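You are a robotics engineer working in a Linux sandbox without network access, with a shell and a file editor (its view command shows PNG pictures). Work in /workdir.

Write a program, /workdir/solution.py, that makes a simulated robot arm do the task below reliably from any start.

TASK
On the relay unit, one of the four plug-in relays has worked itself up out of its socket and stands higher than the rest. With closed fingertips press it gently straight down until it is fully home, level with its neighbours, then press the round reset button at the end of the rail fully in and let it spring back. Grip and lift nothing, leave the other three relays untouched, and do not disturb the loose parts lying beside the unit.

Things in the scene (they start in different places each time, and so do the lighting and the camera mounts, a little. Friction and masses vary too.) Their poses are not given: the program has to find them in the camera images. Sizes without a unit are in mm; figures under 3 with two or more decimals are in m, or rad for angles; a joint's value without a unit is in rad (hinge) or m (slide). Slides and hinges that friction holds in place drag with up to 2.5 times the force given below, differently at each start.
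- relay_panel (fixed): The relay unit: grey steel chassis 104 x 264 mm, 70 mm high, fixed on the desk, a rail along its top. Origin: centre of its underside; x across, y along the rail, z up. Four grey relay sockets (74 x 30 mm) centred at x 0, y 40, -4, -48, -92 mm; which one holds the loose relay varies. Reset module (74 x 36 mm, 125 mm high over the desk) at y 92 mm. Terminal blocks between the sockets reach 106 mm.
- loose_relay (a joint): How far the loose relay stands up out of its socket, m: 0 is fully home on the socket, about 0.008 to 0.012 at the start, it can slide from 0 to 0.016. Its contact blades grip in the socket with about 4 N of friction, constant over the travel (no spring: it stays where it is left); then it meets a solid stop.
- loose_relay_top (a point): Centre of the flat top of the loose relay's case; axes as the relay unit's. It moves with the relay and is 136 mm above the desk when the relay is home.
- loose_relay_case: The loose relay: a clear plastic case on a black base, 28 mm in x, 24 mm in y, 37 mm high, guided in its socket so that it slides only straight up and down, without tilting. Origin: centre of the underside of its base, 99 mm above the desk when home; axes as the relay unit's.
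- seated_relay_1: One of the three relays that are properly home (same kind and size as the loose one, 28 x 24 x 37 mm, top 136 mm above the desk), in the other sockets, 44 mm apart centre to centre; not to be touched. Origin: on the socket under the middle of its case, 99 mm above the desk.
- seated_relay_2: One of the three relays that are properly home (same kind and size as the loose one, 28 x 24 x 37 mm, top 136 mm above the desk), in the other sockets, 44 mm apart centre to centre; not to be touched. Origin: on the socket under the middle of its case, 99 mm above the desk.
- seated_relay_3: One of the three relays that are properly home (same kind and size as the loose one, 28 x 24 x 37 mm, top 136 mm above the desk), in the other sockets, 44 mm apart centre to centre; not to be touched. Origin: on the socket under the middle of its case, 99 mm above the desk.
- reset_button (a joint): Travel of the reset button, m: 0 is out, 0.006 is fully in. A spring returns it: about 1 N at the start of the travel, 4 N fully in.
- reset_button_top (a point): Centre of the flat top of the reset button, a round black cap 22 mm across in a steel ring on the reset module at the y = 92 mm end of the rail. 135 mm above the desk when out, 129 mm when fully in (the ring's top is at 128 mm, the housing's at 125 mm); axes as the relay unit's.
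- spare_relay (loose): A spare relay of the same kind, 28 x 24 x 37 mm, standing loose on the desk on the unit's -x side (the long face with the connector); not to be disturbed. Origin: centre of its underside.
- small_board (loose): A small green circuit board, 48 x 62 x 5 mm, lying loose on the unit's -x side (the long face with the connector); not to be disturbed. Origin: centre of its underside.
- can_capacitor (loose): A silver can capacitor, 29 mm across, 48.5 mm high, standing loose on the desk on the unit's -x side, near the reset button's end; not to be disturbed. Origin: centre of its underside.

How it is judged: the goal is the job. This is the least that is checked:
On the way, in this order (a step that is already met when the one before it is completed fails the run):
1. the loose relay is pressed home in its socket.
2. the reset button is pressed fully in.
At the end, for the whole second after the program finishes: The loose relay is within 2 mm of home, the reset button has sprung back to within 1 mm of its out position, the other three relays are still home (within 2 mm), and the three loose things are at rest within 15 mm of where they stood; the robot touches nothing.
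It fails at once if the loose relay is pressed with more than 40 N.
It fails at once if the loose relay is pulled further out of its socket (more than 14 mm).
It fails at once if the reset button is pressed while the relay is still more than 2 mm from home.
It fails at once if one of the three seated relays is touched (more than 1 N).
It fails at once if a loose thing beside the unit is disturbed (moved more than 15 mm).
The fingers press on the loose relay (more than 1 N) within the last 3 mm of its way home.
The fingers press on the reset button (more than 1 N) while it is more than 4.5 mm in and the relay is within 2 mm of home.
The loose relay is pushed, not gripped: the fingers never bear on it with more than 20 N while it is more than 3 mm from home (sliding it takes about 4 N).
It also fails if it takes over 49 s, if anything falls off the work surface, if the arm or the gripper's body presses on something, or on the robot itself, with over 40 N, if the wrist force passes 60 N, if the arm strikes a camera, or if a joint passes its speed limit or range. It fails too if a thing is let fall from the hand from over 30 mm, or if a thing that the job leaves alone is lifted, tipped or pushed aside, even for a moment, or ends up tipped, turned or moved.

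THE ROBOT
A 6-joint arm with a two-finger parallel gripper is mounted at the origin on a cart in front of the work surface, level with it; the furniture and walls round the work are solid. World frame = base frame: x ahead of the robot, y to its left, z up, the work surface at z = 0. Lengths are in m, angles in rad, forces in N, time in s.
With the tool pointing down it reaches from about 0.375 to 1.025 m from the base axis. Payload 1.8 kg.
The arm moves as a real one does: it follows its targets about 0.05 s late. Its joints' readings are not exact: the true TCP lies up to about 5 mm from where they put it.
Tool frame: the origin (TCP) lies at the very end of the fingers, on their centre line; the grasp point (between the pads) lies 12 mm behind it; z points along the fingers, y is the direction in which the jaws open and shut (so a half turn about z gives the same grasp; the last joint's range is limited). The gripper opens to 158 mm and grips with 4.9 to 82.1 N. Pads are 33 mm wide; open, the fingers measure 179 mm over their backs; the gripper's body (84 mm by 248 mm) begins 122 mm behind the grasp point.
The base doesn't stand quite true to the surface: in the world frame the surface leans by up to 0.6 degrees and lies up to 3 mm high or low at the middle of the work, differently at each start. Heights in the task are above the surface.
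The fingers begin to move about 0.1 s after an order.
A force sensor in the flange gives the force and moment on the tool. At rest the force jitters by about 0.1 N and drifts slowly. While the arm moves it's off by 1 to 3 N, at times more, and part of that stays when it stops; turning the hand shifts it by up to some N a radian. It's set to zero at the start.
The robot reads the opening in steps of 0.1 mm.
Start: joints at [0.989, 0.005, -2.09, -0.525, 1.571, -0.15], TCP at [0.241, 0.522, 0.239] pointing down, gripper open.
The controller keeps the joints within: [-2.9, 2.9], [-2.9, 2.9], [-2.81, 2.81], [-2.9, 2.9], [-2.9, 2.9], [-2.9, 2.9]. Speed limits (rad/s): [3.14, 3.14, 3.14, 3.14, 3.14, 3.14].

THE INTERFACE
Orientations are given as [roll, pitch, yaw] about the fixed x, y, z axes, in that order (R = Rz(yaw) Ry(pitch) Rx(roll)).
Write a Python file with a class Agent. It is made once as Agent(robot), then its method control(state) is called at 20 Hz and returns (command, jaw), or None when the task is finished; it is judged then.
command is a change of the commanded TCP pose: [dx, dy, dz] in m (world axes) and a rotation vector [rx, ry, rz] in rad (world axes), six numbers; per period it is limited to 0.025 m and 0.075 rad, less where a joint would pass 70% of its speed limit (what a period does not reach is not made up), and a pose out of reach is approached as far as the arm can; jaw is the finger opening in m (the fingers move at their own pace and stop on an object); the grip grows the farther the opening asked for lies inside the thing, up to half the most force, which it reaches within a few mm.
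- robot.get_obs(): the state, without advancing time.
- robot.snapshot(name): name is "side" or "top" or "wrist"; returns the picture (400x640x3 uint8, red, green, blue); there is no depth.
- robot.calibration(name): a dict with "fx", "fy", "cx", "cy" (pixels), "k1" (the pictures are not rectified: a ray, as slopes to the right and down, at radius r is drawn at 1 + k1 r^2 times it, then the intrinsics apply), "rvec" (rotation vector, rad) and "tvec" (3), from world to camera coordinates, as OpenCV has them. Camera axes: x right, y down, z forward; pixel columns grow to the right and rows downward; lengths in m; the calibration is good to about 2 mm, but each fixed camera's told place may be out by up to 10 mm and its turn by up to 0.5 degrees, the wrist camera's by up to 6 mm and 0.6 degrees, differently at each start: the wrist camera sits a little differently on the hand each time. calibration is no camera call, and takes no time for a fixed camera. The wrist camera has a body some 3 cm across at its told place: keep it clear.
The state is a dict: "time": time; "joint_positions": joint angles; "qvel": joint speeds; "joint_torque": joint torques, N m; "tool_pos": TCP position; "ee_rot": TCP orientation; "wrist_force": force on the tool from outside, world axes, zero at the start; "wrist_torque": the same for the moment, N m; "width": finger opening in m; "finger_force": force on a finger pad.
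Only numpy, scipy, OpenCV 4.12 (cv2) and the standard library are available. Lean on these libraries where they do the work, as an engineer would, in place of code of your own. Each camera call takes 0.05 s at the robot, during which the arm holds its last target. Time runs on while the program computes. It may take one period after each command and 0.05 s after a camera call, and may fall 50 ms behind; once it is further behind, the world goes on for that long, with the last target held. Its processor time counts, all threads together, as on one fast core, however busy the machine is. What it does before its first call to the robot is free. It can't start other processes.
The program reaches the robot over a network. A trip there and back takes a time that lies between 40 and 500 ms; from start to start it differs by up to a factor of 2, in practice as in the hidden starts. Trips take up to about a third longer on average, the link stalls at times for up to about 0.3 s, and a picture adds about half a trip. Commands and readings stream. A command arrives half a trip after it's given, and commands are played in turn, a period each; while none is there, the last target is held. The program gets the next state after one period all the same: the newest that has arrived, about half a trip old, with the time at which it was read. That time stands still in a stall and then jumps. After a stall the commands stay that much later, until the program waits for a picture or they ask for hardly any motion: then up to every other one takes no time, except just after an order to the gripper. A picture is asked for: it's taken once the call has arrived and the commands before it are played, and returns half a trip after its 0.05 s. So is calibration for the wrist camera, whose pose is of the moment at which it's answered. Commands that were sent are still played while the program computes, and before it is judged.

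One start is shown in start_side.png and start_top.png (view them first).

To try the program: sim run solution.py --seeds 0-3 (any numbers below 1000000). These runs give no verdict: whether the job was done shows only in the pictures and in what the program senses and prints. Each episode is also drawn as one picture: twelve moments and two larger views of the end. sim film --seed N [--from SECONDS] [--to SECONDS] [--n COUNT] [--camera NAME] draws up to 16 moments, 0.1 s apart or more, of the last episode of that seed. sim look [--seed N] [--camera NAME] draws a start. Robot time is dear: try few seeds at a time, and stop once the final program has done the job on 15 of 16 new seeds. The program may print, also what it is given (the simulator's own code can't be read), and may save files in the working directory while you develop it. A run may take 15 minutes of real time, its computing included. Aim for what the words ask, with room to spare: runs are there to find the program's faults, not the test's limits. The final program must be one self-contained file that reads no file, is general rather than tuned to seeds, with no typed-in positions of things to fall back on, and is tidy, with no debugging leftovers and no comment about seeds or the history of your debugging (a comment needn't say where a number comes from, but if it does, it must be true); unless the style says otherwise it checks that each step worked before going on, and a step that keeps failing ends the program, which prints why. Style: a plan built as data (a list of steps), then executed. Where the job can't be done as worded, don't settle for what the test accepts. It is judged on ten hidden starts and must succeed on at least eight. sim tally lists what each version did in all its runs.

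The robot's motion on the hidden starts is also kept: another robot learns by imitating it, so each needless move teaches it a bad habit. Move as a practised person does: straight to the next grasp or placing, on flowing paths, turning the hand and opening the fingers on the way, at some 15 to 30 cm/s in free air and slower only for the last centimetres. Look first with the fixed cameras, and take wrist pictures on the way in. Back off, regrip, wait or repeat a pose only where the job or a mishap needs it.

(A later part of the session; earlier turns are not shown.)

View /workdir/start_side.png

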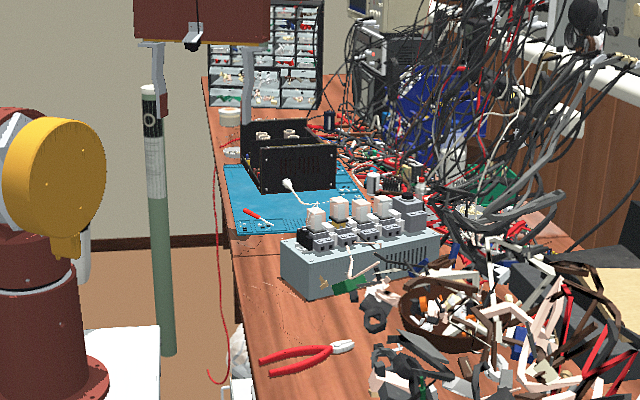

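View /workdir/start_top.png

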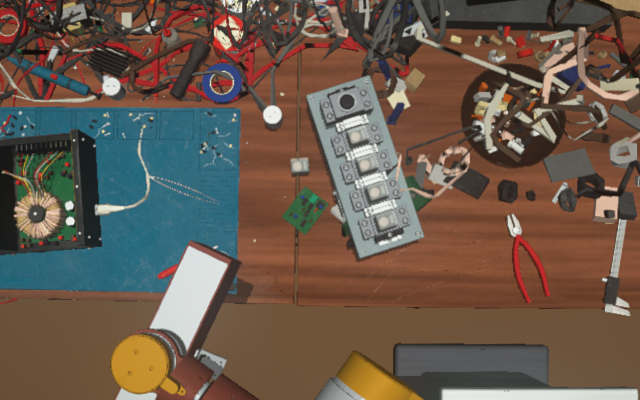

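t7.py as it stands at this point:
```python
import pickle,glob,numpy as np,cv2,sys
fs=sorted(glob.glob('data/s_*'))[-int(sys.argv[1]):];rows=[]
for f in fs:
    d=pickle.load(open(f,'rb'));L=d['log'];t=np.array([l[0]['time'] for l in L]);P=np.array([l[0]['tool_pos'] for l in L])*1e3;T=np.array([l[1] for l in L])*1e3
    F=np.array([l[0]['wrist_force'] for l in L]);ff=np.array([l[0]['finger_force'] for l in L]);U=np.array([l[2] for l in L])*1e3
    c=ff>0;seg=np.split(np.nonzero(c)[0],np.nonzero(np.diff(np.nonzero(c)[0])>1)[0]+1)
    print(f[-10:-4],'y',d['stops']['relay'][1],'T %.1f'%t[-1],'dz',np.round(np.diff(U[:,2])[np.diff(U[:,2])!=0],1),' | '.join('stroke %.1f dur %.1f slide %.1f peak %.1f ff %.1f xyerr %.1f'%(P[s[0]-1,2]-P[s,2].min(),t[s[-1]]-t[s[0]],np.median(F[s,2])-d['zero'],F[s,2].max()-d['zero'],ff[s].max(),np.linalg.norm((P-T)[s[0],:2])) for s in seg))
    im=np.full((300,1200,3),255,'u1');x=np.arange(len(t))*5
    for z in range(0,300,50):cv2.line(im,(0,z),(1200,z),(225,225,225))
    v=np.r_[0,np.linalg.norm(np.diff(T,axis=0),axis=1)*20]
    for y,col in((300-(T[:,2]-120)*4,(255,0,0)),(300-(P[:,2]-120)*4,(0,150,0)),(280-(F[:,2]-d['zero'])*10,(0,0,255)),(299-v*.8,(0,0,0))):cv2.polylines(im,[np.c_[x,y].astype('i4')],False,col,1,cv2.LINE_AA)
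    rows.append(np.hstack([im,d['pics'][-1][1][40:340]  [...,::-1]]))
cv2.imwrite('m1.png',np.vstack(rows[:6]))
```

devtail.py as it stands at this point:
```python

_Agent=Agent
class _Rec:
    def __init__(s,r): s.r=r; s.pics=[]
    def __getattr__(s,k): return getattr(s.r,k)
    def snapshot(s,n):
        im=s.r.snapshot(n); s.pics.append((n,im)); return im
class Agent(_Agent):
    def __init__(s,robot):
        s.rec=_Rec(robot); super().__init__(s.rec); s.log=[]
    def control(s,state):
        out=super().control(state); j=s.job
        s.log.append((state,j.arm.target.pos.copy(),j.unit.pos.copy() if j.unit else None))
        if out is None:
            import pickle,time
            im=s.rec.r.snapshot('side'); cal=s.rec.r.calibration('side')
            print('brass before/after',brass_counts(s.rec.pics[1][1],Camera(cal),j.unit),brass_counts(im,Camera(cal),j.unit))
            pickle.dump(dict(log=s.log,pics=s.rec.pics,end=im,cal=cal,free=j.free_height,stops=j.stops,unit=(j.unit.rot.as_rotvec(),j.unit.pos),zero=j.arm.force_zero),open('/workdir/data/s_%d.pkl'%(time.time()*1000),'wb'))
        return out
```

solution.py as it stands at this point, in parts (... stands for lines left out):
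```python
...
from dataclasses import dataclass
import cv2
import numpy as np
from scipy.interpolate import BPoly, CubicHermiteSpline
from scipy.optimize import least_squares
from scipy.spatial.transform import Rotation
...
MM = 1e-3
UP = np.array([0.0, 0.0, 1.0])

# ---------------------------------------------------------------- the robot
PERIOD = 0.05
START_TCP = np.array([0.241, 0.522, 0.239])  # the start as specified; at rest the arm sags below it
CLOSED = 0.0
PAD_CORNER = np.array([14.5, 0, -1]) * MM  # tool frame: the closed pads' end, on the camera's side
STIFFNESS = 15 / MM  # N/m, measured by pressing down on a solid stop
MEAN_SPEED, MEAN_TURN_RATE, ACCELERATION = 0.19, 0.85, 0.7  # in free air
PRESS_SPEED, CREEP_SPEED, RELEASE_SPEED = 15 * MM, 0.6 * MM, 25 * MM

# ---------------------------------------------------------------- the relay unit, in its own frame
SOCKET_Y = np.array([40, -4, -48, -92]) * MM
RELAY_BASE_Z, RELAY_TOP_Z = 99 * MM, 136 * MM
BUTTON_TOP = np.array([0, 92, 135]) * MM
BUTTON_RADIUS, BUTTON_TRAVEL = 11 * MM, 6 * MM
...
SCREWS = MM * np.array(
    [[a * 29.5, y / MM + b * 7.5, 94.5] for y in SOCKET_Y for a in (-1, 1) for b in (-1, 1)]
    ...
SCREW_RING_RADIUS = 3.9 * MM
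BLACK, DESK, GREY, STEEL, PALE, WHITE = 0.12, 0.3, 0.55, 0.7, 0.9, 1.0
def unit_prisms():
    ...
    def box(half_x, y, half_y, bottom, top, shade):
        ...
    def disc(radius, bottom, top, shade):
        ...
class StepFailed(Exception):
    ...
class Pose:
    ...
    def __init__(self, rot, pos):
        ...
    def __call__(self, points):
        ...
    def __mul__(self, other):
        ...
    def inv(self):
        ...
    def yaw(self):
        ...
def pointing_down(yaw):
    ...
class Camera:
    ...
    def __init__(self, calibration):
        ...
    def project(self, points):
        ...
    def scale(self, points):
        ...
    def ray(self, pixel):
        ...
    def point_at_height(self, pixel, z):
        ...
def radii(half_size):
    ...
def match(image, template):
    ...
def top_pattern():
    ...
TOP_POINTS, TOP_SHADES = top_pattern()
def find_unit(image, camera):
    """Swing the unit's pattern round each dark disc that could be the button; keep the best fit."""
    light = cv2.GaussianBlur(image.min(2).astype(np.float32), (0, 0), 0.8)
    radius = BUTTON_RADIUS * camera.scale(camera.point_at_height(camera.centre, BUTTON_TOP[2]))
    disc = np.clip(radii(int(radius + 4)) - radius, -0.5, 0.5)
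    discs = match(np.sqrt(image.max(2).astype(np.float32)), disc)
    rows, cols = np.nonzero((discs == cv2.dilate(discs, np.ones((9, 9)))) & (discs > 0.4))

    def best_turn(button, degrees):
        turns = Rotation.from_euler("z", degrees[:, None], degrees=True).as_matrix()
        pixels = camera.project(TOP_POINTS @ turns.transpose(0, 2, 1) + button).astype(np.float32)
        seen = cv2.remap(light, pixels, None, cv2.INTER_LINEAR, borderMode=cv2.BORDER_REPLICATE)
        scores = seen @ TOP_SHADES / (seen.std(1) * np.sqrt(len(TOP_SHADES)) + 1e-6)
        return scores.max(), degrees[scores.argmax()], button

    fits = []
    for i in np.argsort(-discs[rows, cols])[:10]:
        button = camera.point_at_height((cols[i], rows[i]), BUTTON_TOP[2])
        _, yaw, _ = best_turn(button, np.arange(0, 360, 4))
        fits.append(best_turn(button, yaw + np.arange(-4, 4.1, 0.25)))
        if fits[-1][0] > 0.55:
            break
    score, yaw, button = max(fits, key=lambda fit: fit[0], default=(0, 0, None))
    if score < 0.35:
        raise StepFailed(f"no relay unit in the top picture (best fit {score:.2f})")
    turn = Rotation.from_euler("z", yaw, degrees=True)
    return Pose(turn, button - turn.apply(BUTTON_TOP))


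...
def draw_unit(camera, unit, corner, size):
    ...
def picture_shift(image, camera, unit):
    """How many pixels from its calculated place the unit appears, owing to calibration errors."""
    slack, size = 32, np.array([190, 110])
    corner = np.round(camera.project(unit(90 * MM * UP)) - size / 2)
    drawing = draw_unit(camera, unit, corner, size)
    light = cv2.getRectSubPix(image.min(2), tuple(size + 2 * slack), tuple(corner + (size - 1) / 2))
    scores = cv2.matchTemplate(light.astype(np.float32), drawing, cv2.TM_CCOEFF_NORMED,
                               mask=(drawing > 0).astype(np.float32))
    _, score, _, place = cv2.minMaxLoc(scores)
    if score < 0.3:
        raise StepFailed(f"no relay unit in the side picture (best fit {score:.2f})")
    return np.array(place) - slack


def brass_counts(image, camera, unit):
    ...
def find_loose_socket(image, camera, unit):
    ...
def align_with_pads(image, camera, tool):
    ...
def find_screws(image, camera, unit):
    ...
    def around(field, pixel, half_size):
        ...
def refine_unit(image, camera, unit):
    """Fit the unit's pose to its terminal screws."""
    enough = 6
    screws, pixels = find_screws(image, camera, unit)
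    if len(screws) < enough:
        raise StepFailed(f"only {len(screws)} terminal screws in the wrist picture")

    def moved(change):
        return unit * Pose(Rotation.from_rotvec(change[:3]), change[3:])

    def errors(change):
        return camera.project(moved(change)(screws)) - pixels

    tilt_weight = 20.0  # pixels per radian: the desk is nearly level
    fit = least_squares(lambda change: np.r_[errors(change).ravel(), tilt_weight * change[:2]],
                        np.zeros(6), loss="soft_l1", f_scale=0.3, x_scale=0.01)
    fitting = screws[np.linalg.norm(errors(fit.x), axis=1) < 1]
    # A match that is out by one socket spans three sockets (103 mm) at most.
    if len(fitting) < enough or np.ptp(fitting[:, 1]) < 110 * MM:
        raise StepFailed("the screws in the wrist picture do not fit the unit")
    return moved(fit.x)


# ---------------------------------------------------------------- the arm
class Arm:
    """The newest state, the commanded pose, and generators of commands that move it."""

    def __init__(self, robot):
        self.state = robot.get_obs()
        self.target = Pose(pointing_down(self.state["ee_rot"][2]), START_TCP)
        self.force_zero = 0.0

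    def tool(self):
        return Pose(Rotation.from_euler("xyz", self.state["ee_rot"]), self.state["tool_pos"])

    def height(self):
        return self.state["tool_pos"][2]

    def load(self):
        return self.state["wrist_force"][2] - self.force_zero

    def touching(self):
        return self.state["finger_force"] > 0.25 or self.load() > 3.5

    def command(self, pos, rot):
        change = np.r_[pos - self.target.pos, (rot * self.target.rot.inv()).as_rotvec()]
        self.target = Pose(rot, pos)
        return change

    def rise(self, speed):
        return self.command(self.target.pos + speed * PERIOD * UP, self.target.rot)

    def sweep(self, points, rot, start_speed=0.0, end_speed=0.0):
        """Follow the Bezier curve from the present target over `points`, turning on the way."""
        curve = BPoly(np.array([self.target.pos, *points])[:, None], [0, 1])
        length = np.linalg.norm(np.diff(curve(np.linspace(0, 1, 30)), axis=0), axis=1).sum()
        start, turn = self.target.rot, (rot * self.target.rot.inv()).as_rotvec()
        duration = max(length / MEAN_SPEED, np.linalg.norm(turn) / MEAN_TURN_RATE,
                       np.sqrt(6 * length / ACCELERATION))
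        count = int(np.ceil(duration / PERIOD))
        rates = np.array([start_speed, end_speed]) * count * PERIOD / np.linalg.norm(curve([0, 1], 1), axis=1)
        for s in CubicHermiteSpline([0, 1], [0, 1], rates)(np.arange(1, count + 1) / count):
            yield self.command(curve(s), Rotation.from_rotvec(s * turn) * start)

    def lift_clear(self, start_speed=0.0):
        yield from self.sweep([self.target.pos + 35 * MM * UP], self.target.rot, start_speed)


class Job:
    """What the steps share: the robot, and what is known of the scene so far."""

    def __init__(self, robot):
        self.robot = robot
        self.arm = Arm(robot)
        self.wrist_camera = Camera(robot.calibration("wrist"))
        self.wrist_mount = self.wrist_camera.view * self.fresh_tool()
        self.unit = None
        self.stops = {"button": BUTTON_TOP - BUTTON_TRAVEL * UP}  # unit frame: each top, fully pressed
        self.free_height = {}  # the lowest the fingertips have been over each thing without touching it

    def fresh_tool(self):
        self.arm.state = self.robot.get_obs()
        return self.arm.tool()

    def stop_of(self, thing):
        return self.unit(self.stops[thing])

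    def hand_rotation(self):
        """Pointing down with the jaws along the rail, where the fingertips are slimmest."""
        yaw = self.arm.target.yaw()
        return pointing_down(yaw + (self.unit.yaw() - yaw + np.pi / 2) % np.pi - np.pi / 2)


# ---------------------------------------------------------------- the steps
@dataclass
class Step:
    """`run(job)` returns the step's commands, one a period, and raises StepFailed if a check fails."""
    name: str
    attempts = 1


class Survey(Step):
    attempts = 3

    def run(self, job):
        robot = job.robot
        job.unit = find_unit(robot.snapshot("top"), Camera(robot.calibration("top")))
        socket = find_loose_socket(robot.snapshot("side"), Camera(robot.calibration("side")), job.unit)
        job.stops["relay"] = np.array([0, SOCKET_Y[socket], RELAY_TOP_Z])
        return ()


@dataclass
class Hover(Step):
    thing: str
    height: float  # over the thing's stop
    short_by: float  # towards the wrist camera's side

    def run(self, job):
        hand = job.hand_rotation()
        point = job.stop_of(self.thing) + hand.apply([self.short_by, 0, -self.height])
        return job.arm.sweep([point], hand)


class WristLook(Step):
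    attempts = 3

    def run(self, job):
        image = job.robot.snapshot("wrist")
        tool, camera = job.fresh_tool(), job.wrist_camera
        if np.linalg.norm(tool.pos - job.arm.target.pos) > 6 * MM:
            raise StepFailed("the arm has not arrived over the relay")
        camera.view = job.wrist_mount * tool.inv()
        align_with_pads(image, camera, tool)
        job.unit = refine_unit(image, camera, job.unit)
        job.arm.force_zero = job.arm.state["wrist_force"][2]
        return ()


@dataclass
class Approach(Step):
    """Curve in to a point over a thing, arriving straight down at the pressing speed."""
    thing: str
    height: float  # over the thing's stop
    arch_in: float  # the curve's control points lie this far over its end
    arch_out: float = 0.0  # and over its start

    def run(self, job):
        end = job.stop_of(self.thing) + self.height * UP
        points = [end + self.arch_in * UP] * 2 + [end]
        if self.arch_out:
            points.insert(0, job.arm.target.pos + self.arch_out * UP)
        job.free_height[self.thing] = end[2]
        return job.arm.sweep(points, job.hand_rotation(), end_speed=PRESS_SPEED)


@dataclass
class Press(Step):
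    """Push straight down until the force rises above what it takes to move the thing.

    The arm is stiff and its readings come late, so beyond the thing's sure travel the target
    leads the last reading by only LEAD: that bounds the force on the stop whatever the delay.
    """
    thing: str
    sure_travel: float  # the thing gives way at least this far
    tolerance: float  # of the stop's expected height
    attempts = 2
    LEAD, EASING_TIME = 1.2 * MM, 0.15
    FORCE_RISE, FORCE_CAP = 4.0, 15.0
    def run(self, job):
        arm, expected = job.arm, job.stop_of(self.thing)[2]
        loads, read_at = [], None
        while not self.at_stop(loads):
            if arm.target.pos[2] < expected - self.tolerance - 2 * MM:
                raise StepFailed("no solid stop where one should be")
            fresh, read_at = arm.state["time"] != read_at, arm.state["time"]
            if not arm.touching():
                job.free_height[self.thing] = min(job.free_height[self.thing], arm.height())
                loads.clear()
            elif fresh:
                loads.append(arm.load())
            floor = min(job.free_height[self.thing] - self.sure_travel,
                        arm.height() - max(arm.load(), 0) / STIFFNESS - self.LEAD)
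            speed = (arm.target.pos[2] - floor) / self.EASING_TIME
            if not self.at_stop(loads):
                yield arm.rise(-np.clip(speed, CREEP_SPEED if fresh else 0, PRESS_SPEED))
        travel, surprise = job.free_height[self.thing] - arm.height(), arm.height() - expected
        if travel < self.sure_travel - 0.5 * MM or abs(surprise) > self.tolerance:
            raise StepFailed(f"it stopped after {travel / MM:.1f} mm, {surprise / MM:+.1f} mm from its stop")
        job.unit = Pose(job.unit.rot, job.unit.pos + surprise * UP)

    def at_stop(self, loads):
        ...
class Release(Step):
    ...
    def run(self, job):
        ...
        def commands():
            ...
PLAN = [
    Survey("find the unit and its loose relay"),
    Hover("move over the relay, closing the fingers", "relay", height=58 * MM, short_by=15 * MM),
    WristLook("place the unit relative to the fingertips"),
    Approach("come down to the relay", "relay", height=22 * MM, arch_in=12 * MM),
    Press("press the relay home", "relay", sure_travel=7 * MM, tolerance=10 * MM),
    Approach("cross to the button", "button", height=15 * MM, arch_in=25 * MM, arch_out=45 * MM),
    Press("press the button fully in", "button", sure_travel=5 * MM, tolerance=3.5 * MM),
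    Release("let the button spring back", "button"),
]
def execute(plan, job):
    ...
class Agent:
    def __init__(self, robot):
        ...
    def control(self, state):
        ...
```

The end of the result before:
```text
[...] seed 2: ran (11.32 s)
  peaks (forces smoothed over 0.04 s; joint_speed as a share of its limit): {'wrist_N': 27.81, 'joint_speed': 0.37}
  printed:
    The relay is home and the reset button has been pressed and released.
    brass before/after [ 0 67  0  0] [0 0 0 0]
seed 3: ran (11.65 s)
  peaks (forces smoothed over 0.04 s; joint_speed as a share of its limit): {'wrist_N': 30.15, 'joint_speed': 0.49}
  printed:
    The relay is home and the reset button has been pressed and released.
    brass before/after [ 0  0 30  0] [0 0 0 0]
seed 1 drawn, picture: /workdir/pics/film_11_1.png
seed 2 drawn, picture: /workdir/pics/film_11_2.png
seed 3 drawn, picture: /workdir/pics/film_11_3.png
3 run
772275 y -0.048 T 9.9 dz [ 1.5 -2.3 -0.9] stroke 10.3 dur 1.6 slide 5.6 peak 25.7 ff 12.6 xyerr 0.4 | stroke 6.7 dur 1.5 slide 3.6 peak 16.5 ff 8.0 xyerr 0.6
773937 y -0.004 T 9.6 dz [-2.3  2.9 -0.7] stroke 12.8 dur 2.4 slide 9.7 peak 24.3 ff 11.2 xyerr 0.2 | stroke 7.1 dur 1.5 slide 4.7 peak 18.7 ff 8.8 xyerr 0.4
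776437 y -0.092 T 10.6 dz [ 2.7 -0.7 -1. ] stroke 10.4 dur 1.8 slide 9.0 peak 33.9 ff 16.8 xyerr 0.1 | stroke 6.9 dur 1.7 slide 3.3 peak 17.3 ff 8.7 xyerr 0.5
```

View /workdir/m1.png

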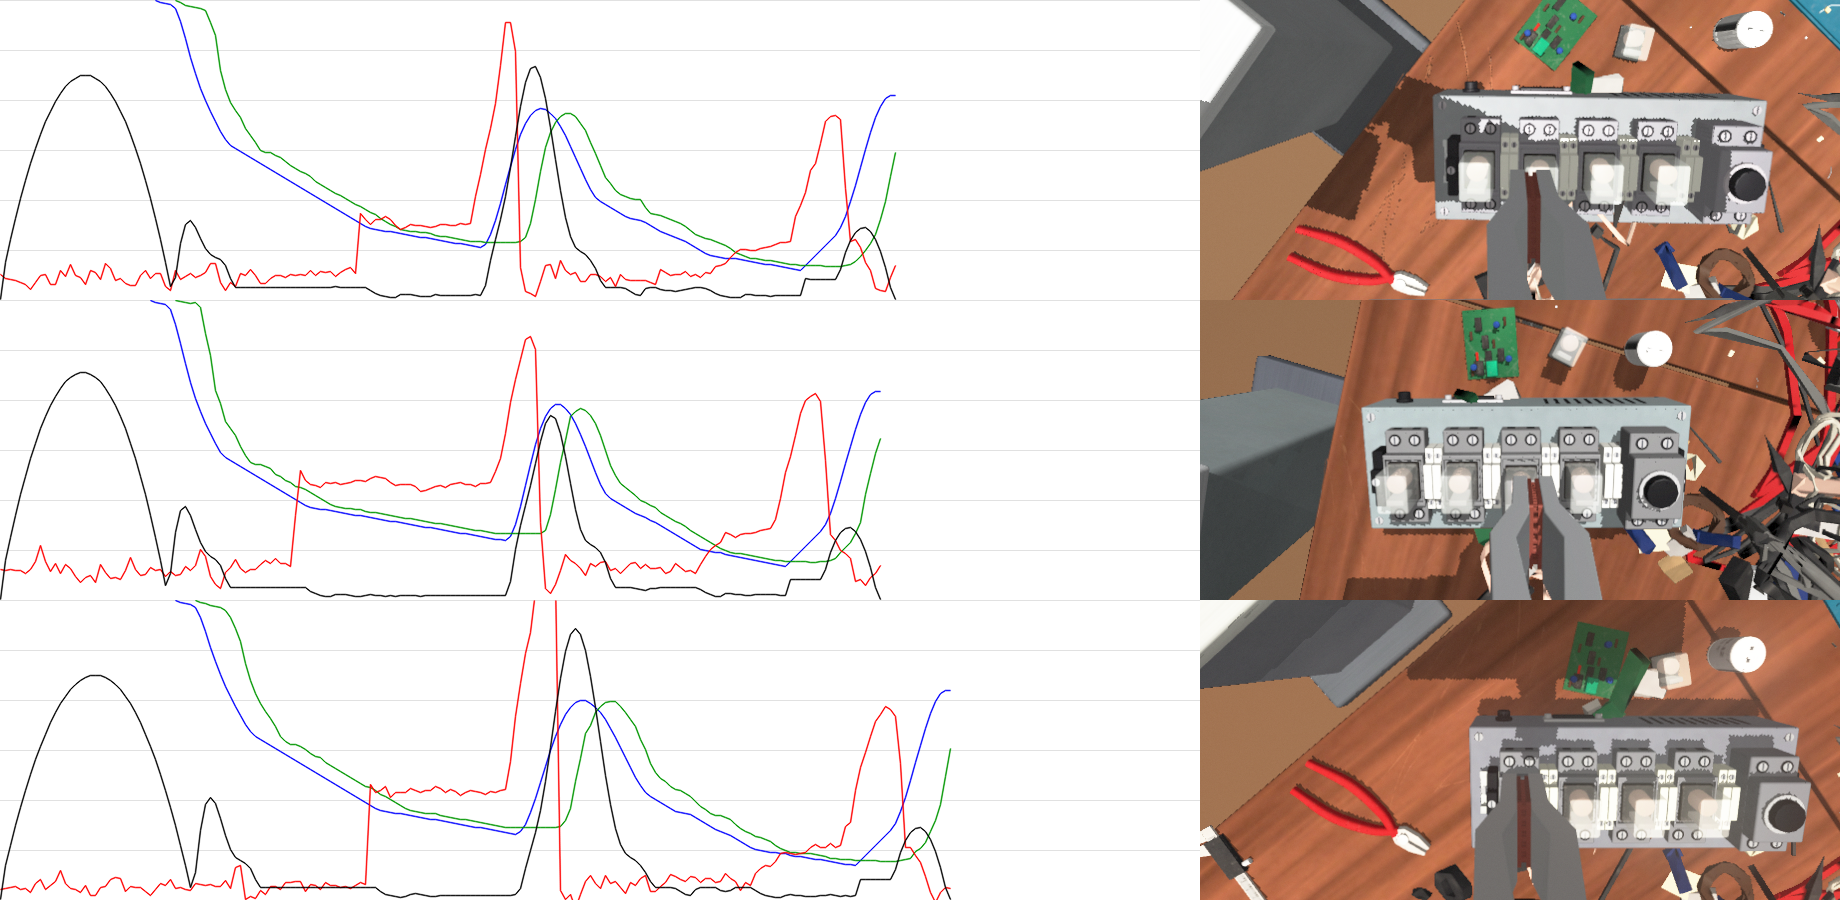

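```bash
cd /workdir; python3 - <<'E'
s=open('solution.py').read()
def rep(a,b):
    global s
    assert s.count(a)==1,a
    s=s.replace(a,b)
rep("STIFFNESS = 15 / MM  # N/m, measured by pressing down on a solid stop","STIFFNESS = 18 / MM  # N/m, roughly, when pressing down on a solid stop")
rep("15 * MM, 0.6 * MM, 25 * MM","20 * MM, 1 * MM, 25 * MM")
rep("LEAD, EASING_TIME = 1.2 * MM, 0.15","LEAD, EASING_TIME = 0.5 * MM, 0.15")
rep("FORCE_RISE, FORCE_CAP = 4.0, 15.0","FORCE_RISE, FORCE_CAP = 3.0, 14.0")
rep('''            floor = min(job.free_height[self.thing] - self.sure_travel,
                        arm.height() - max(arm.load(), 0) / STIFFNESS - self.LEAD)
            speed = (arm.target.pos[2] - floor) / self.EASING_TIME
            if not self.at_stop(loads):
                yield arm.rise(-np.clip(speed, CREEP_SPEED if fresh else 0, PRESS_SPEED))
''','''            if self.at_stop(loads):
                break
            floor = min(job.free_height[self.thing] - self.sure_travel, arm.height() - self.LEAD)
            flex = max(arm.load(), 0) / STIFFNESS
            speed = (arm.target.pos[2] + flex - floor) / self.EASING_TIME
            yield arm.rise(-np.clip(speed, CREEP_SPEED if fresh else 0, PRESS_SPEED))
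''')
rep("while not self.at_stop(loads):","while True:")
rep("job.arm.sweep(points, job.hand_rotation(), end_speed=PRESS_SPEED)","job.arm.sweep(points, job.hand_rotation(), RELEASE_SPEED, PRESS_SPEED)")
rep("if score < 0.35:","if score < 0.3:")
open('solution.py','w').write(s)
E
cat solution.py devtail.py > dev.py; sim run dev.py --seeds 1-1;  sim run dev.py --seeds 25-25; sim run dev.py --seeds 35-35; sim run dev.py --seeds 15-15; python3 t7.py 4
```

View /workdir/m1.png

```text
seed 1: ran (12.57 s)
  peaks (forces smoothed over 0.04 s; joint_speed as a share of its limit): {'wrist_N': 26.94, 'joint_speed': 0.51}
  printed:
    The relay is home and the reset button has been pressed and released.
    brass before/after [ 0  0  0 42] [0 0 0 0]
seed 1 drawn, picture: /workdir/pics/film_12_1.png
1 run
seed 25: ran (12.19 s, 0.11 s of it while the program computed)
  peaks (forces smoothed over 0.04 s; joint_speed as a share of its limit): {'wrist_N': 15.86, 'joint_speed': 0.41}
  printed:
    The relay is home and the reset button has been pressed and released.
    brass before/after [48  0  0  0] [0 0 0 0]
seed 25 drawn, picture: /workdir/pics/film_13_25.png
1 run
seed 35: ran (11.82 s)
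  peaks (forces smoothed over 0.04 s; joint_speed as a share of its limit): {'wrist_N': 16.4, 'joint_speed': 0.57}
  printed:
    The relay is home and the reset button has been pressed and released.
    brass before/after [ 0  0 16  0] [0 0 0 0]
seed 35 drawn, picture: /workdir/pics/film_14_35.png
1 run
seed 15: ran (16.37 s)
  peaks (forces smoothed over 0.04 s; joint_speed as a share of its limit): {'wrist_N': 13.48, 'joint_speed': 0.33}
  printed:
    The relay is home and the reset button has been pressed and released.
    brass before/after [47  0  0  0] [0 0 0 0]
seed 15 drawn, picture: /workdir/pics/film_15_15.png
1 run
832930 y -0.092 T 10.8 dz [ 2.7 -0.6 -1. ] stroke 10.9 dur 2.0 slide 9.0 peak 22.0 ff 10.9 xyerr 0.2 | stroke 6.8 dur 2.1 slide 3.3 peak 11.7 ff 5.8 xyerr 0.5
854631 y 0.04 T 10.5 dz [ 2.5  0.3 -0.4] stroke 11.3 dur 2.4 slide 4.3 peak 14.7 ff 7.2 xyerr 0.2 | stroke 7.0 dur 1.7 slide 3.9 peak 13.2 ff 6.5 xyerr 0.4
878880 y -0.048 T 10.1 dz [-3.3  5.5 -0.1] stroke 10.4 dur 2.2 slide 4.5 peak 15.3 ff 7.5 xyerr 0.5 | stroke 6.9 dur 1.9 slide 3.3 peak 12.1 ff 5.6 xyerr 0.5
903050 y 0.04 T 14.5 dz [ 4.  -4.5 -0.2] stroke 10.5 dur 5.3 slide 7.0 peak 12.3 ff 5.6 xyerr 0.1 | stroke 6.9 dur 2.4 slide 4.4 peak 10.9 ff 5.2 xyerr 0.4
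```

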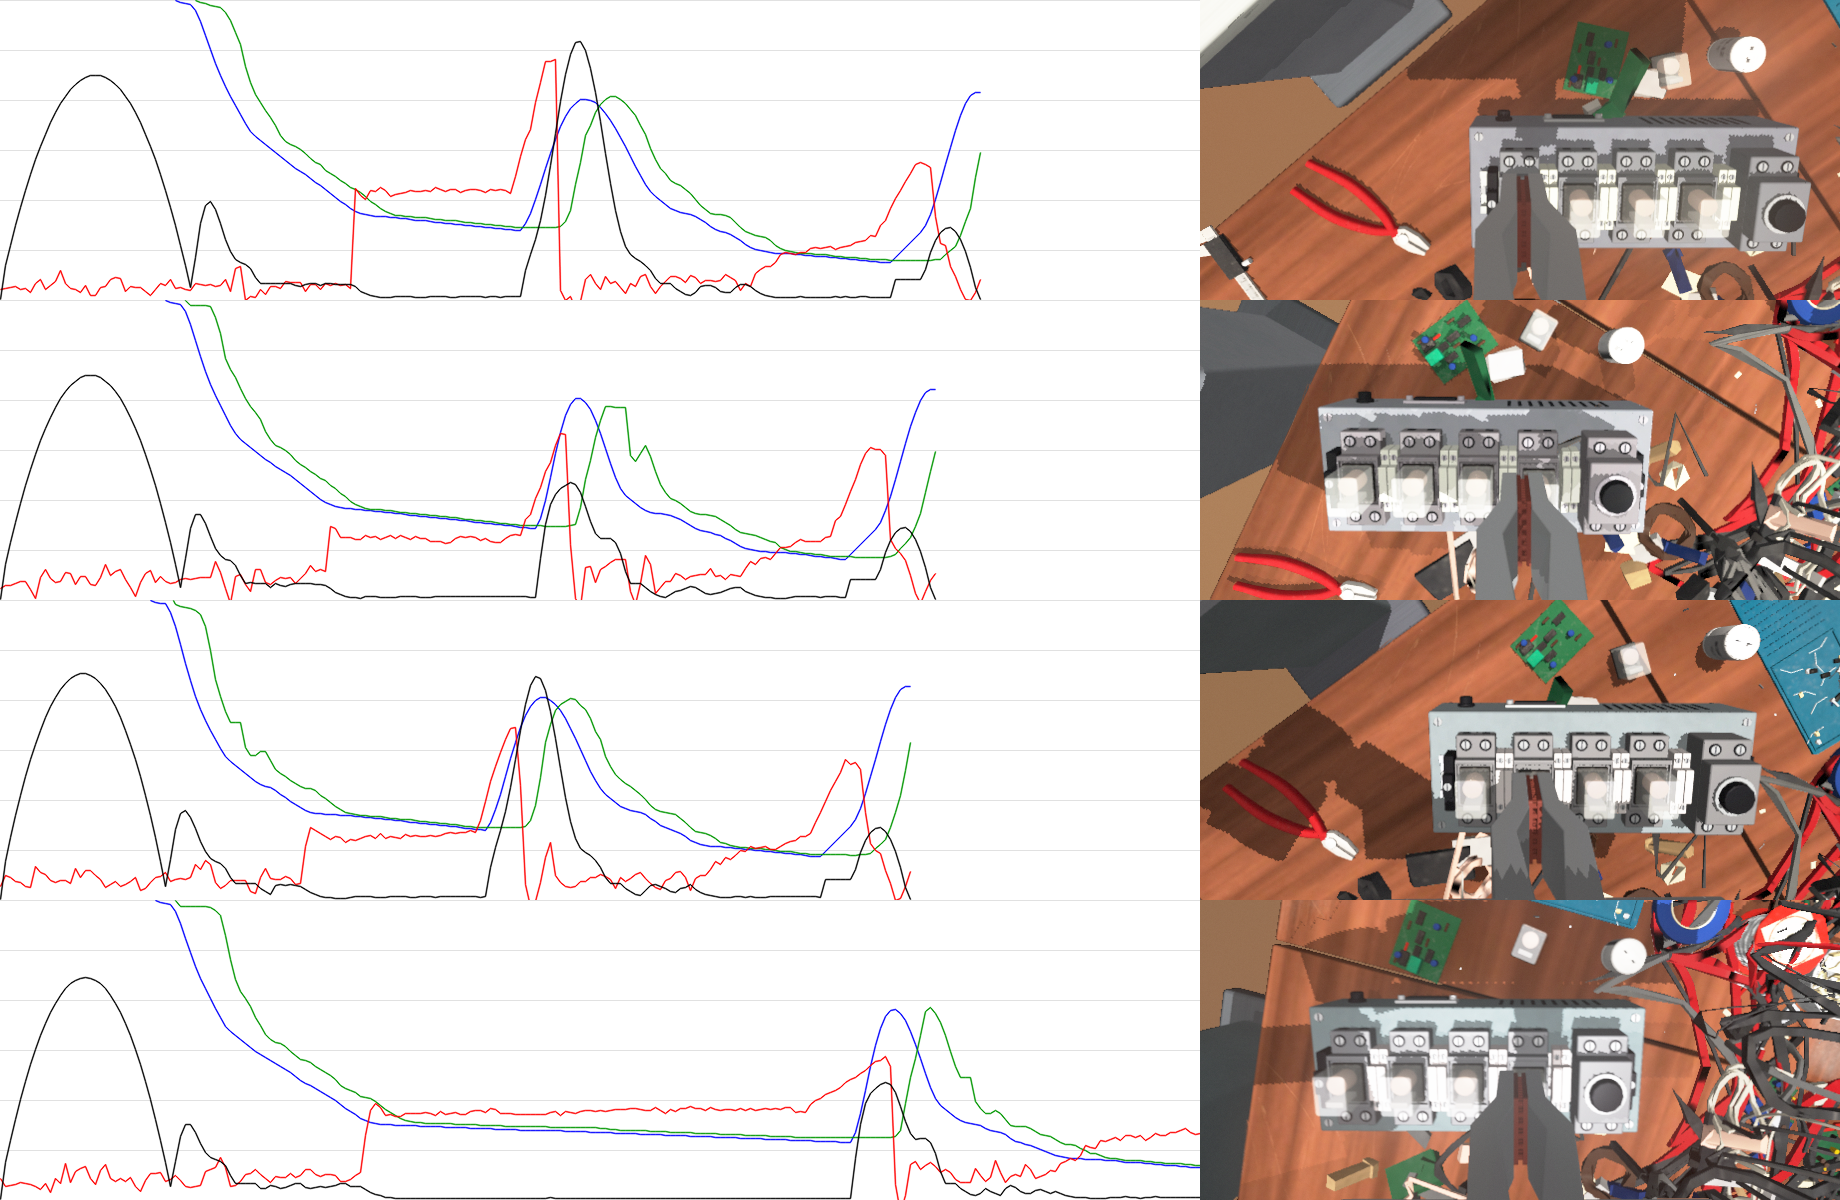

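```bash
cd /workdir; python3 - <<'E'
s=open('solution.py').read()
def rep(a,b):
    global s
    assert s.count(a)==1,a
    s=s.replace(a,b)
rep("20 * MM, 1 * MM, 25 * MM","20 * MM, 1.4 * MM, 25 * MM")
rep("job.arm.target.pos) > 6 * MM","job.arm.target.pos) > 5 * MM")
rep("""        job.unit = Pose(job.unit.rot, job.unit.pos + surprise * UP)
""","""        job.unit = Pose(job.unit.rot, job.unit.pos + surprise * UP)
        print(f"The {self.thing} met its stop after {travel / MM:.1f} mm (moving it took {np.median(loads):.1f} N).")
""")
open('solution.py','w').write(s)
t=open('devtail.py').read()
t=t.replace("            print('brass","""            w=s.rec.r.snapshot('wrist'); tool=j.fresh_tool(); cam=j.wrist_camera; cam.view=j.wrist_mount*tool.inv(); align_with_pads(w,cam,tool)
            try: print('centring mm',np.round(((refine_unit(w,cam,j.unit).inv()*j.unit)(BUTTON_TOP)-BUTTON_TOP)*1e3,1))
            except StepFailed as e: print('dev',e)
            cam.view=j.wrist_mount*Pose(Rotation.from_euler('xyz',s.hs['ee_rot']),s.hs['tool_pos']).inv()
            print('screws',len(find_screws(s.rec.pics[-1][1],cam,j.unit)[0]),'lag',s.lag)
            print('brass""")
t=t.replace("        s.log.append(","        if len(s.rec.pics)==3 and not hasattr(s,'hs'): s.hs=j.arm.state; s.lag=np.round((s.hs['tool_pos']-s.log[-1][1])*1e3,1)\n        s.log.append(")
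open('devtail.py','w').write(t)
E
cat solution.py devtail.py > dev.py; sim run dev.py --seeds 8-11; python3 t7.py 4
```

```text
seed 8: ran (13.03 s, 0.06 s of it while the program computed)
  peaks (forces smoothed over 0.04 s; joint_speed as a share of its limit): {'wrist_N': 16.02, 'joint_speed': 0.46}
  printed:
    The relay met its stop after 9.4 mm (moving it took 7.0 N).
    The button met its stop after 6.5 mm (moving it took 2.9 N).
    The relay is home and the reset button has been pressed and released.
    centring mm [ 1.2  1.4 -0.9]
    screws 15 lag [-2.1  0.7 -0.6]
    brass before/after [19  0  0  0] [0 0 0 0]
seed 9: ran (12.97 s, 0.05 s of it while the program computed)
  peaks (forces smoothed over 0.04 s; joint_speed as a share of its limit): {'wrist_N': 21.32, 'joint_speed': 0.49}
  printed:
    The relay met its stop after 12.4 mm (moving it took 7.1 N).
    The button met its stop after 6.3 mm (moving it took 3.5 N).
    The relay is home and the reset button has been pressed and released.
    centring mm [ 1.9  0.3 -1. ]
    screws 16 lag [0.6 1.6 2.2]
    brass before/after [ 0  0  0 47] [0 0 0 0]
seed 10: ran (14.15 s, 0.06 s of it while the program computed)
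  peaks (forces smoothed over 0.04 s; joint_speed as a share of its limit): {'wrist_N': 19.63, 'joint_speed': 0.37}
  printed:
    The relay met its stop after 9.5 mm (moving it took 9.9 N).
    The button met its stop after 7.1 mm (moving it took 3.7 N).
    The relay is home and the reset button has been pressed and released.
    centring mm [0.8 0.6 3.6]
    screws 15 lag [-3.6 -0.  -1.5]
    brass before/after [ 0  0 52  0] [0 0 0 0]
seed 11: ran (13.49 s, 0.05 s of it while the program computed)
  peaks (forces smoothed over 0.04 s; joint_speed as a share of its limit): {'wrist_N': 18.96, 'joint_speed': 0.36}
  printed:
    The relay met its stop after 10.3 mm (moving it took 4.8 N).
    The button met its stop after 6.1 mm (moving it took 3.8 N).
    The relay is home and the reset button has been pressed and released.
    centring mm [1.5 2.  2.9]
    screws 12 lag [-2.4  0.2 -2.2]
    brass before/after [ 0  0 50  0] [0 0 0 0]
seed 8 drawn, picture: /workdir/pics/film_19_8.png
seed 9 drawn, picture: /workdir/pics/film_19_9.png
seed 10 drawn, picture: /workdir/pics/film_19_10.png
seed 11 drawn, picture: /workdir/pics/film_19_11.png
4 run
959239 y -0.048 T 11.2 dz [-2.   1.6 -1.2] stroke 10.6 dur 2.5 slide 4.8 peak 17.1 ff 8.6 xyerr 0.5 | stroke 6.3 dur 1.9 slide 4.1 peak 12.2 ff 5.8 xyerr 0.4
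960513 y -0.048 T 12.0 dz [-2.1  4.7  0.4] stroke 9.5 dur 3.3 slide 10.0 peak 17.1 ff 8.2 xyerr 0.4 | stroke 7.2 dur 2.2 slide 3.8 peak 12.2 ff 5.7 xyerr 0.3
962225 y -0.092 T 11.0 dz [ 2.1 -0.5 -1. ] stroke 12.5 dur 2.9 slide 7.1 peak 17.9 ff 9.0 xyerr 0.2 | stroke 6.4 dur 1.7 slide 3.6 peak 10.3 ff 5.1 xyerr 0.5
963710 y 0.04 T 10.8 dz [ 2.2 -1.  -0.9] stroke 9.4 dur 2.6 slide 7.0 peak 12.7 ff 6.6 xyerr 0.3 | stroke 6.6 dur 1.8 slide 3.0 peak 11.1 ff 5.6 xyerr 0.5
```

```bash
cd /workdir; python3 - <<'E'
s=open('solution.py').read()
def rep(a,b):
    global s
    assert s.count(a)==1,a
    s=s.replace(a,b)
rep("job.arm.target.pos) > 5 * MM","job.arm.target.pos) > 6 * MM")
rep("self.load() > 3.5","self.load() > 4.0")
rep("3.0, 14.0","3.0, 17.0")
rep("                loads.clear()\n","                arm.force_zero += 0.2 * arm.load()  # follow the sensor's drift\n                loads.clear()\n")
rep("""leads the last reading by only LEAD: that bounds the force on the stop whatever the delay.""","""keeps about LEAD ahead of the last reading: little force builds up before the stop is felt.""")
open('solution.py','w').write(s)
E
sim run solution.py --seeds 1000-1007
```

```text
seed 1000: ran (12.01 s)
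  peaks (forces smoothed over 0.04 s; joint_speed as a share of its limit): {'wrist_N': 16.25, 'joint_speed': 0.4}
  printed:
    The relay met its stop after 11.7 mm (moving it took 3.8 N).
    The button met its stop after 6.4 mm (moving it took 3.1 N).
    The relay is home and the reset button has been pressed and released.
seed 1001: ran (13.38 s)
  peaks (forces smoothed over 0.04 s; joint_speed as a share of its limit): {'wrist_N': 15.31, 'joint_speed': 0.5}
  printed:
    The relay met its stop after 11.8 mm (moving it took 5.8 N).
    The button met its stop after 6.3 mm (moving it took 3.5 N).
    The relay is home and the reset button has been pressed and released.
seed 1002: ran (11.37 s)
  peaks (forces smoothed over 0.04 s; joint_speed as a share of its limit): {'wrist_N': 18.65, 'joint_speed': 0.45}
  printed:
    The relay met its stop after 10.3 mm (moving it took 3.8 N).
    The button met its stop after 6.4 mm (moving it took 3.4 N).
    The relay is home and the reset button has been pressed and released.
seed 1003: ran (12.67 s)
  peaks (forces smoothed over 0.04 s; joint_speed as a share of its limit): {'wrist_N': 15.8, 'joint_speed': 0.49}
  printed:
    The relay met its stop after 8.9 mm (moving it took 6.3 N).
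    The button met its stop after 6.7 mm (moving it took 3.6 N).
    The relay is home and the reset button has been pressed and released.
seed 1004: ran (12.47 s)
  peaks (forces smoothed over 0.04 s; joint_speed as a share of its limit): {'wrist_N': 21.25, 'joint_speed': 0.44}
  printed:
    The relay met its stop after 9.8 mm (moving it took 5.2 N).
    The button met its stop after 6.9 mm (moving it took 4.1 N).
    The relay is home and the reset button has been pressed and released.
seed 1005: ran (15.27 s)
  peaks (forces smoothed over 0.04 s; joint_speed as a share of its limit): {'wrist_N': 18.71, 'joint_speed': 0.38}
  printed:
    The relay met its stop after 12.2 mm (moving it took 8.2 N).
    The button met its stop after 6.3 mm (moving it took 3.1 N).
    The relay is home and the reset button has been pressed and released.
seed 1006: ran (13.59 s)
  peaks (forces smoothed over 0.04 s; joint_speed as a share of its limit): {'wrist_N': 13.39, 'joint_speed': 0.39}
  printed:
    The relay met its stop after 11.9 mm (moving it took 4.9 N).
    The button met its stop after 6.5 mm (moving it took 3.2 N).
    The relay is home and the reset button has been pressed and released.
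seed 1007: ran (12.41 s)
  peaks (forces smoothed over 0.04 s; joint_speed as a share of its limit): {'wrist_N': 21.61, 'joint_speed': 0.39}
  printed:
    The relay met its stop after 9.1 mm (moving it took 7.5 N).
    The button met its stop after 6.6 mm (moving it took 3.5 N).
    The relay is home and the reset button has been pressed and released.
seed 1000 drawn, picture: /workdir/pics/film_27_1000.png
seed 1001 drawn, picture: /workdir/pics/film_27_1001.png
seed 1002 drawn, picture: /workdir/pics/film_27_1002.png
seed 1003 drawn, picture: /workdir/pics/film_27_1003.png
seed 1004 drawn, picture: /workdir/pics/film_27_1004.png
seed 1005 drawn, picture: /workdir/pics/film_27_1005.png
seed 1006 drawn, picture: /workdir/pics/film_27_1006.png
seed 1007 drawn, picture: /workdir/pics/film_27_1007.png
8 run
```

View /workdir/pics/film_27_1005.png

```bash
cd /workdir; sim film --seed 1004 --from 3 --to 12.4 --n 16 --camera wrist
```

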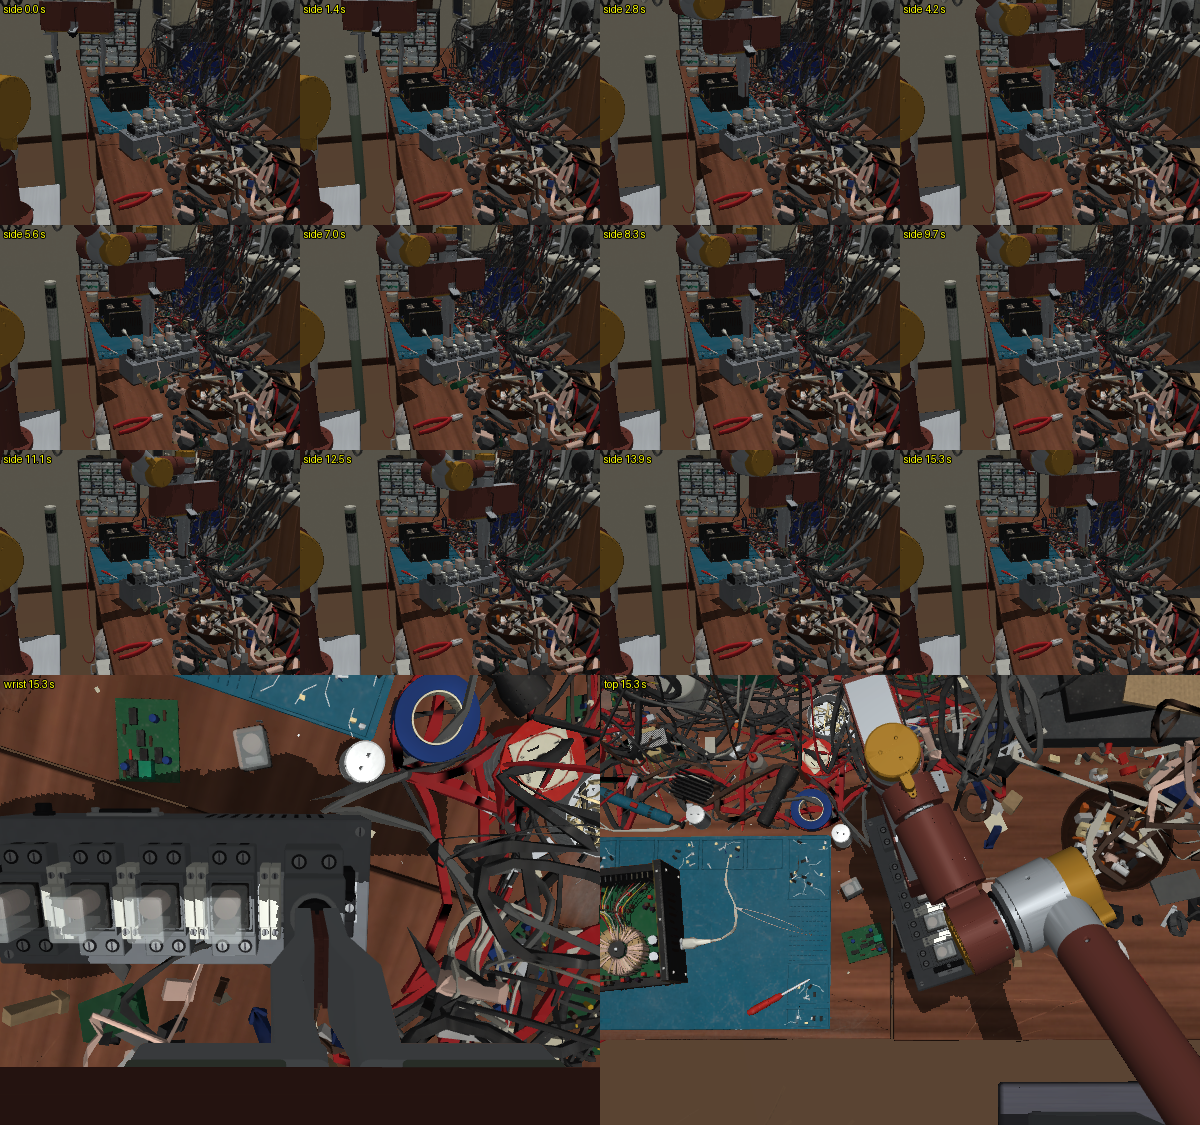

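```text
picture: /workdir/pics/part_0_1004.png
```

View /workdir/pics/part_0_1004.png

```bash
cd /workdir; sim run solution.py --seeds 1008-1015 | grep -v drawn; sim tally
```

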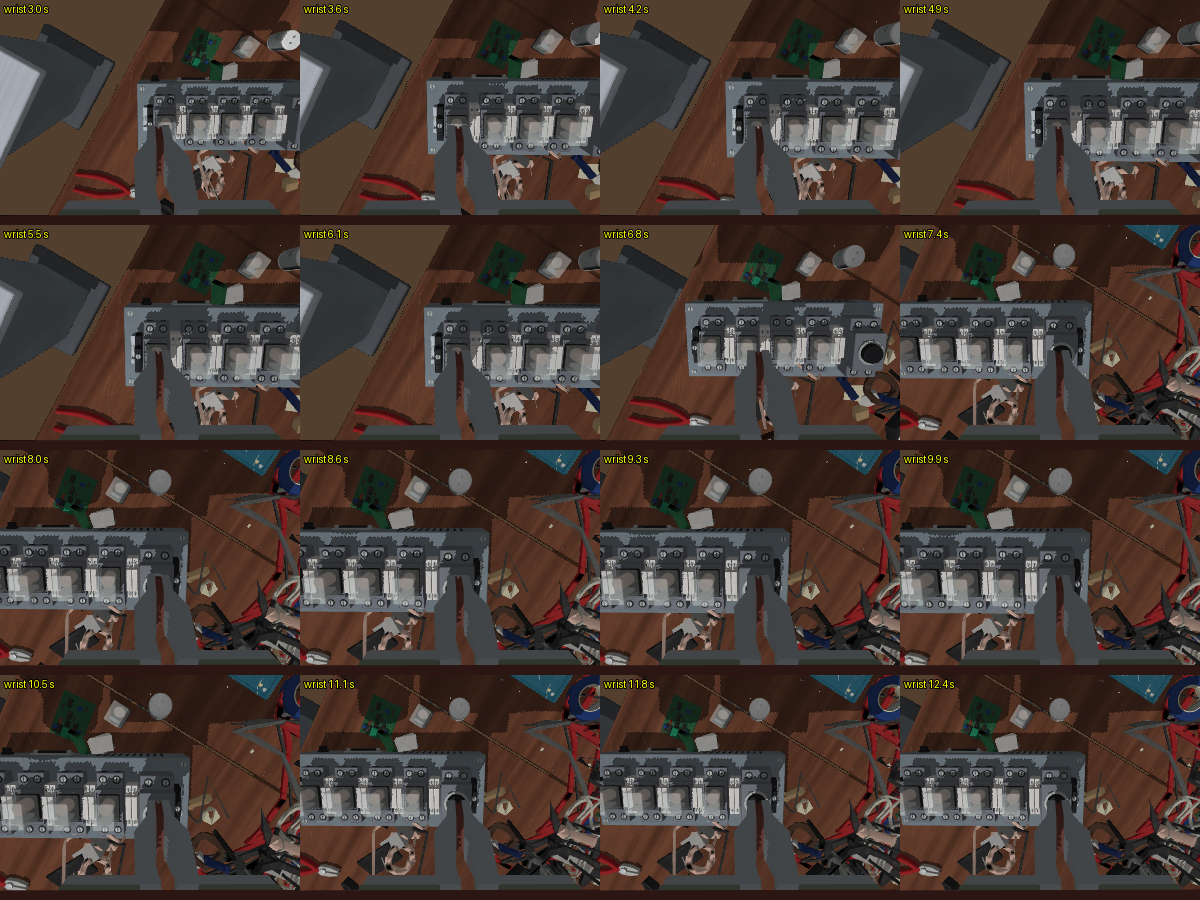

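```text
seed 1008: ran (14.18 s)
  peaks (forces smoothed over 0.04 s; joint_speed as a share of its limit): {'wrist_N': 19.78, 'joint_speed': 0.51}
  printed:
    The relay met its stop after 11.2 mm (moving it took 9.0 N).
    The button met its stop after 6.5 mm (moving it took 3.4 N).
    The relay is home and the reset button has been pressed and released.
seed 1009: ran (11.97 s)
  peaks (forces smoothed over 0.04 s; joint_speed as a share of its limit): {'wrist_N': 18.01, 'joint_speed': 0.43}
  printed:
    The relay met its stop after 11.5 mm (moving it took 3.9 N).
    The button met its stop after 6.9 mm (moving it took 3.7 N).
    The relay is home and the reset button has been pressed and released.
seed 1010: ran (10.82 s)
  peaks (forces smoothed over 0.04 s; joint_speed as a share of its limit): {'wrist_N': 13.88, 'joint_speed': 0.55}
  printed:
    The relay met its stop after 9.4 mm (moving it took 4.4 N).
    The button met its stop after 6.3 mm (moving it took 3.7 N).
    The relay is home and the reset button has been pressed and released.
seed 1011: ran (11.6 s)
  peaks (forces smoothed over 0.04 s; joint_speed as a share of its limit): {'wrist_N': 24.1, 'joint_speed': 0.38}
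  printed:
    The relay met its stop after 9.3 mm (moving it took 9.9 N).
    The button met its stop after 6.2 mm (moving it took 3.5 N).
    The relay is home and the reset button has been pressed and released.
seed 1012: ran (11.33 s)
  peaks (forces smoothed over 0.04 s; joint_speed as a share of its limit): {'wrist_N': 14.01, 'joint_speed': 0.43}
  printed:
    The relay met its stop after 12.0 mm (moving it took 3.8 N).
    The button met its stop after 6.2 mm (moving it took 3.5 N).
    The relay is home and the reset button has been pressed and released.
seed 1013: ran (13.17 s)
  peaks (forces smoothed over 0.04 s; joint_speed as a share of its limit): {'wrist_N': 18.01, 'joint_speed': 0.43}
  printed:
    The relay met its stop after 10.8 mm (moving it took 4.8 N).
    The button met its stop after 6.3 mm (moving it took 3.6 N).
    The relay is home and the reset button has been pressed and released.
seed 1014: ran (14.82 s)
  peaks (forces smoothed over 0.04 s; joint_speed as a share of its limit): {'wrist_N': 16.23, 'joint_speed': 0.57}
  printed:
    The relay met its stop after 12.4 mm (moving it took 5.5 N).
    The button met its stop after 6.8 mm (moving it took 3.7 N).
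    The relay is home and the reset button has been pressed and released.
seed 1015: ran (14.2 s)
  peaks (forces smoothed over 0.04 s; joint_speed as a share of its limit): {'wrist_N': 15.92, 'joint_speed': 0.36}
  printed:
    The relay met its stop after 10.8 mm (moving it took 6.4 N).
    The button met its stop after 6.6 mm (moving it took 3.8 N).
    The relay is home and the reset button has been pressed and released.
8 run
version 1, probe.py: 4 runs, on seeds 0-3; peak wrist force 1 N, highest fall 0 mm, largest shift of a thing to be left alone 0 mm
version 2, probe.py: 2 runs, on seeds 0-1; peak wrist force 8 N, highest fall 0 mm, largest shift of a thing to be left alone 0 mm
version 3, exp.py: 2 runs, on seeds 2-3; peak wrist force 46 N, highest fall 0 mm, largest shift of a thing to be left alone 0 mm
version 4, dev.py: 3 runs, on seeds 1-3; peak wrist force 42 N, highest fall 0 mm, largest shift of a thing to be left alone 0 mm
version 5, dev.py: 4 runs, on seeds 1,15,25,35; peak wrist force 27 N, highest fall 0 mm, largest shift of a thing to be left alone 0 mm
version 6, dev.py: 4 runs, on seeds 8-11; peak wrist force 21 N, highest fall 0 mm, largest shift of a thing to be left alone 0 mm
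version 7, solution.py as it stands: 16 runs, on seeds 1000-1015; peak wrist force 24 N, highest fall 0 mm, largest shift of a thing to be left alone 0 mm
```

```bash
cd /workdir; mkdir -p /tmp/scratch; mv probe.py coarse.py ba*.py t?.py mkcal.py vision.py exp.py dev*.py m?.png looks data /tmp/scratch/; rm -rf __pycache__; grep -nEi "seed|DBG|pickle|open\(" solution.py; sed -n '/^class Press/,$p' solution.py; ls; sim tally | tail -1
```

```text
class Press(Step):
    """Push straight down until the force rises above what it takes to move the thing.

    The arm is stiff and its readings come late, so beyond the thing's sure travel the target
    keeps about LEAD ahead of the last reading: little force builds up before the stop is felt.
    """
    thing: str
    sure_travel: float  # the thing gives way at least this far
    tolerance: float  # of the stop's expected height
    attempts = 2
    LEAD, EASING_TIME = 0.5 * MM, 0.15
    FORCE_RISE, FORCE_CAP = 3.0, 17.0

    def run(self, job):
        arm, expected = job.arm, job.stop_of(self.thing)[2]
        loads, read_at = [], None
        while True:
            if arm.target.pos[2] < expected - self.tolerance - 2 * MM:
                raise StepFailed("no solid stop where one should be")
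            fresh, read_at = arm.state["time"] != read_at, arm.state["time"]
            if not arm.touching():
                job.free_height[self.thing] = min(job.free_height[self.thing], arm.height())
                arm.force_zero += 0.2 * arm.load()  # follow the sensor's drift
                loads.clear()
            elif fresh:
                loads.append(arm.load())
            if self.at_stop(loads):
                break
            floor = min(job.free_height[self.thing] - self.sure_travel, arm.height() - self.LEAD)
            flex = max(arm.load(), 0) / STIFFNESS
            speed = (arm.target.pos[2] + flex - floor) / self.EASING_TIME
            yield arm.rise(-np.clip(speed, CREEP_SPEED if fresh else 0, PRESS_SPEED))
        travel, surprise = job.free_height[self.thing] - arm.height(), arm.height() - expected
        if travel < self.sure_travel - 0.5 * MM or abs(surprise) > self.tolerance:
            raise StepFailed(f"it stopped after {travel / MM:.1f} mm, {surprise / MM:+.1f} mm from its stop")
        job.unit = Pose(job.unit.rot, job.unit.pos + surprise * UP)
        print(f"The {self.thing} met its stop after {travel / MM:.1f} mm (moving it took {np.median(loads):.1f} N).")

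    def at_stop(self, loads):
        if len(loads) < 2:
            return False
        moving = np.median(loads) if len(loads) >= 8 else np.inf
        return min(loads[-2:]) > min(moving + self.FORCE_RISE, self.FORCE_CAP)


@dataclass
class Release(Step):
    """Rise off a sprung thing, feeling that it follows the fingertips out, and lift clear."""
    thing: str

    def run(self, job):
        arm, out = job.arm, job.free_height[self.thing]

        def commands():
            while arm.target.pos[2] < out:
                yield arm.rise(RELEASE_SPEED)
            yield from arm.lift_clear(RELEASE_SPEED)

        followed = True
        for command in commands():
            followed &= arm.touching() or arm.height() > out - 2.5 * MM
            yield command
        if not followed:
            raise StepFailed("it did not follow the fingertips out")


PLAN = [
    Survey("find the unit and its loose relay"),
    Hover("move over the relay, closing the fingers", "relay", height=58 * MM, short_by=15 * MM),
    WristLook("place the unit relative to the fingertips"),
    Approach("come down to the relay", "relay", height=22 * MM, arch_in=12 * MM),
    Press("press the relay home", "relay", sure_travel=7 * MM, tolerance=10 * MM),
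    Approach("cross to the button", "button", height=15 * MM, arch_in=25 * MM, arch_out=45 * MM),
    Press("press the button fully in", "button", sure_travel=5 * MM, tolerance=3.5 * MM),
    Release("let the button spring back", "button"),
]


def execute(plan, job):
    """Run the steps in turn; one that keeps failing ends the job with the fingertips clear."""
    for step in plan:
        for attempt in range(1, step.attempts + 1):
            try:
                yield from step.run(job)
                break
            except StepFailed as failure:
                print(f"'{step.name}' failed (attempt {attempt} of {step.attempts}): {failure}")
        else:
            print("Giving up.")
            if isinstance(step, Press):
                yield from job.arm.lift_clear()
            return
    print("The relay is home and the reset button has been pressed and released.")


class Agent:
    def __init__(self, robot):
        self.job = Job(robot)
        self.commands = execute(PLAN, self.job)

    def control(self, state):
        self.job.arm.state = state
        command = next(self.commands, None)
        return None if command is None else (command, CLOSED)
pics
solution.py
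start_side.png
start_top.png
version 7, solution.py as it stands: 16 runs, on seeds 1000-1015; peak wrist force 24 N, highest fall 0 mm, largest shift of a thing to be left alone 0 mm
```

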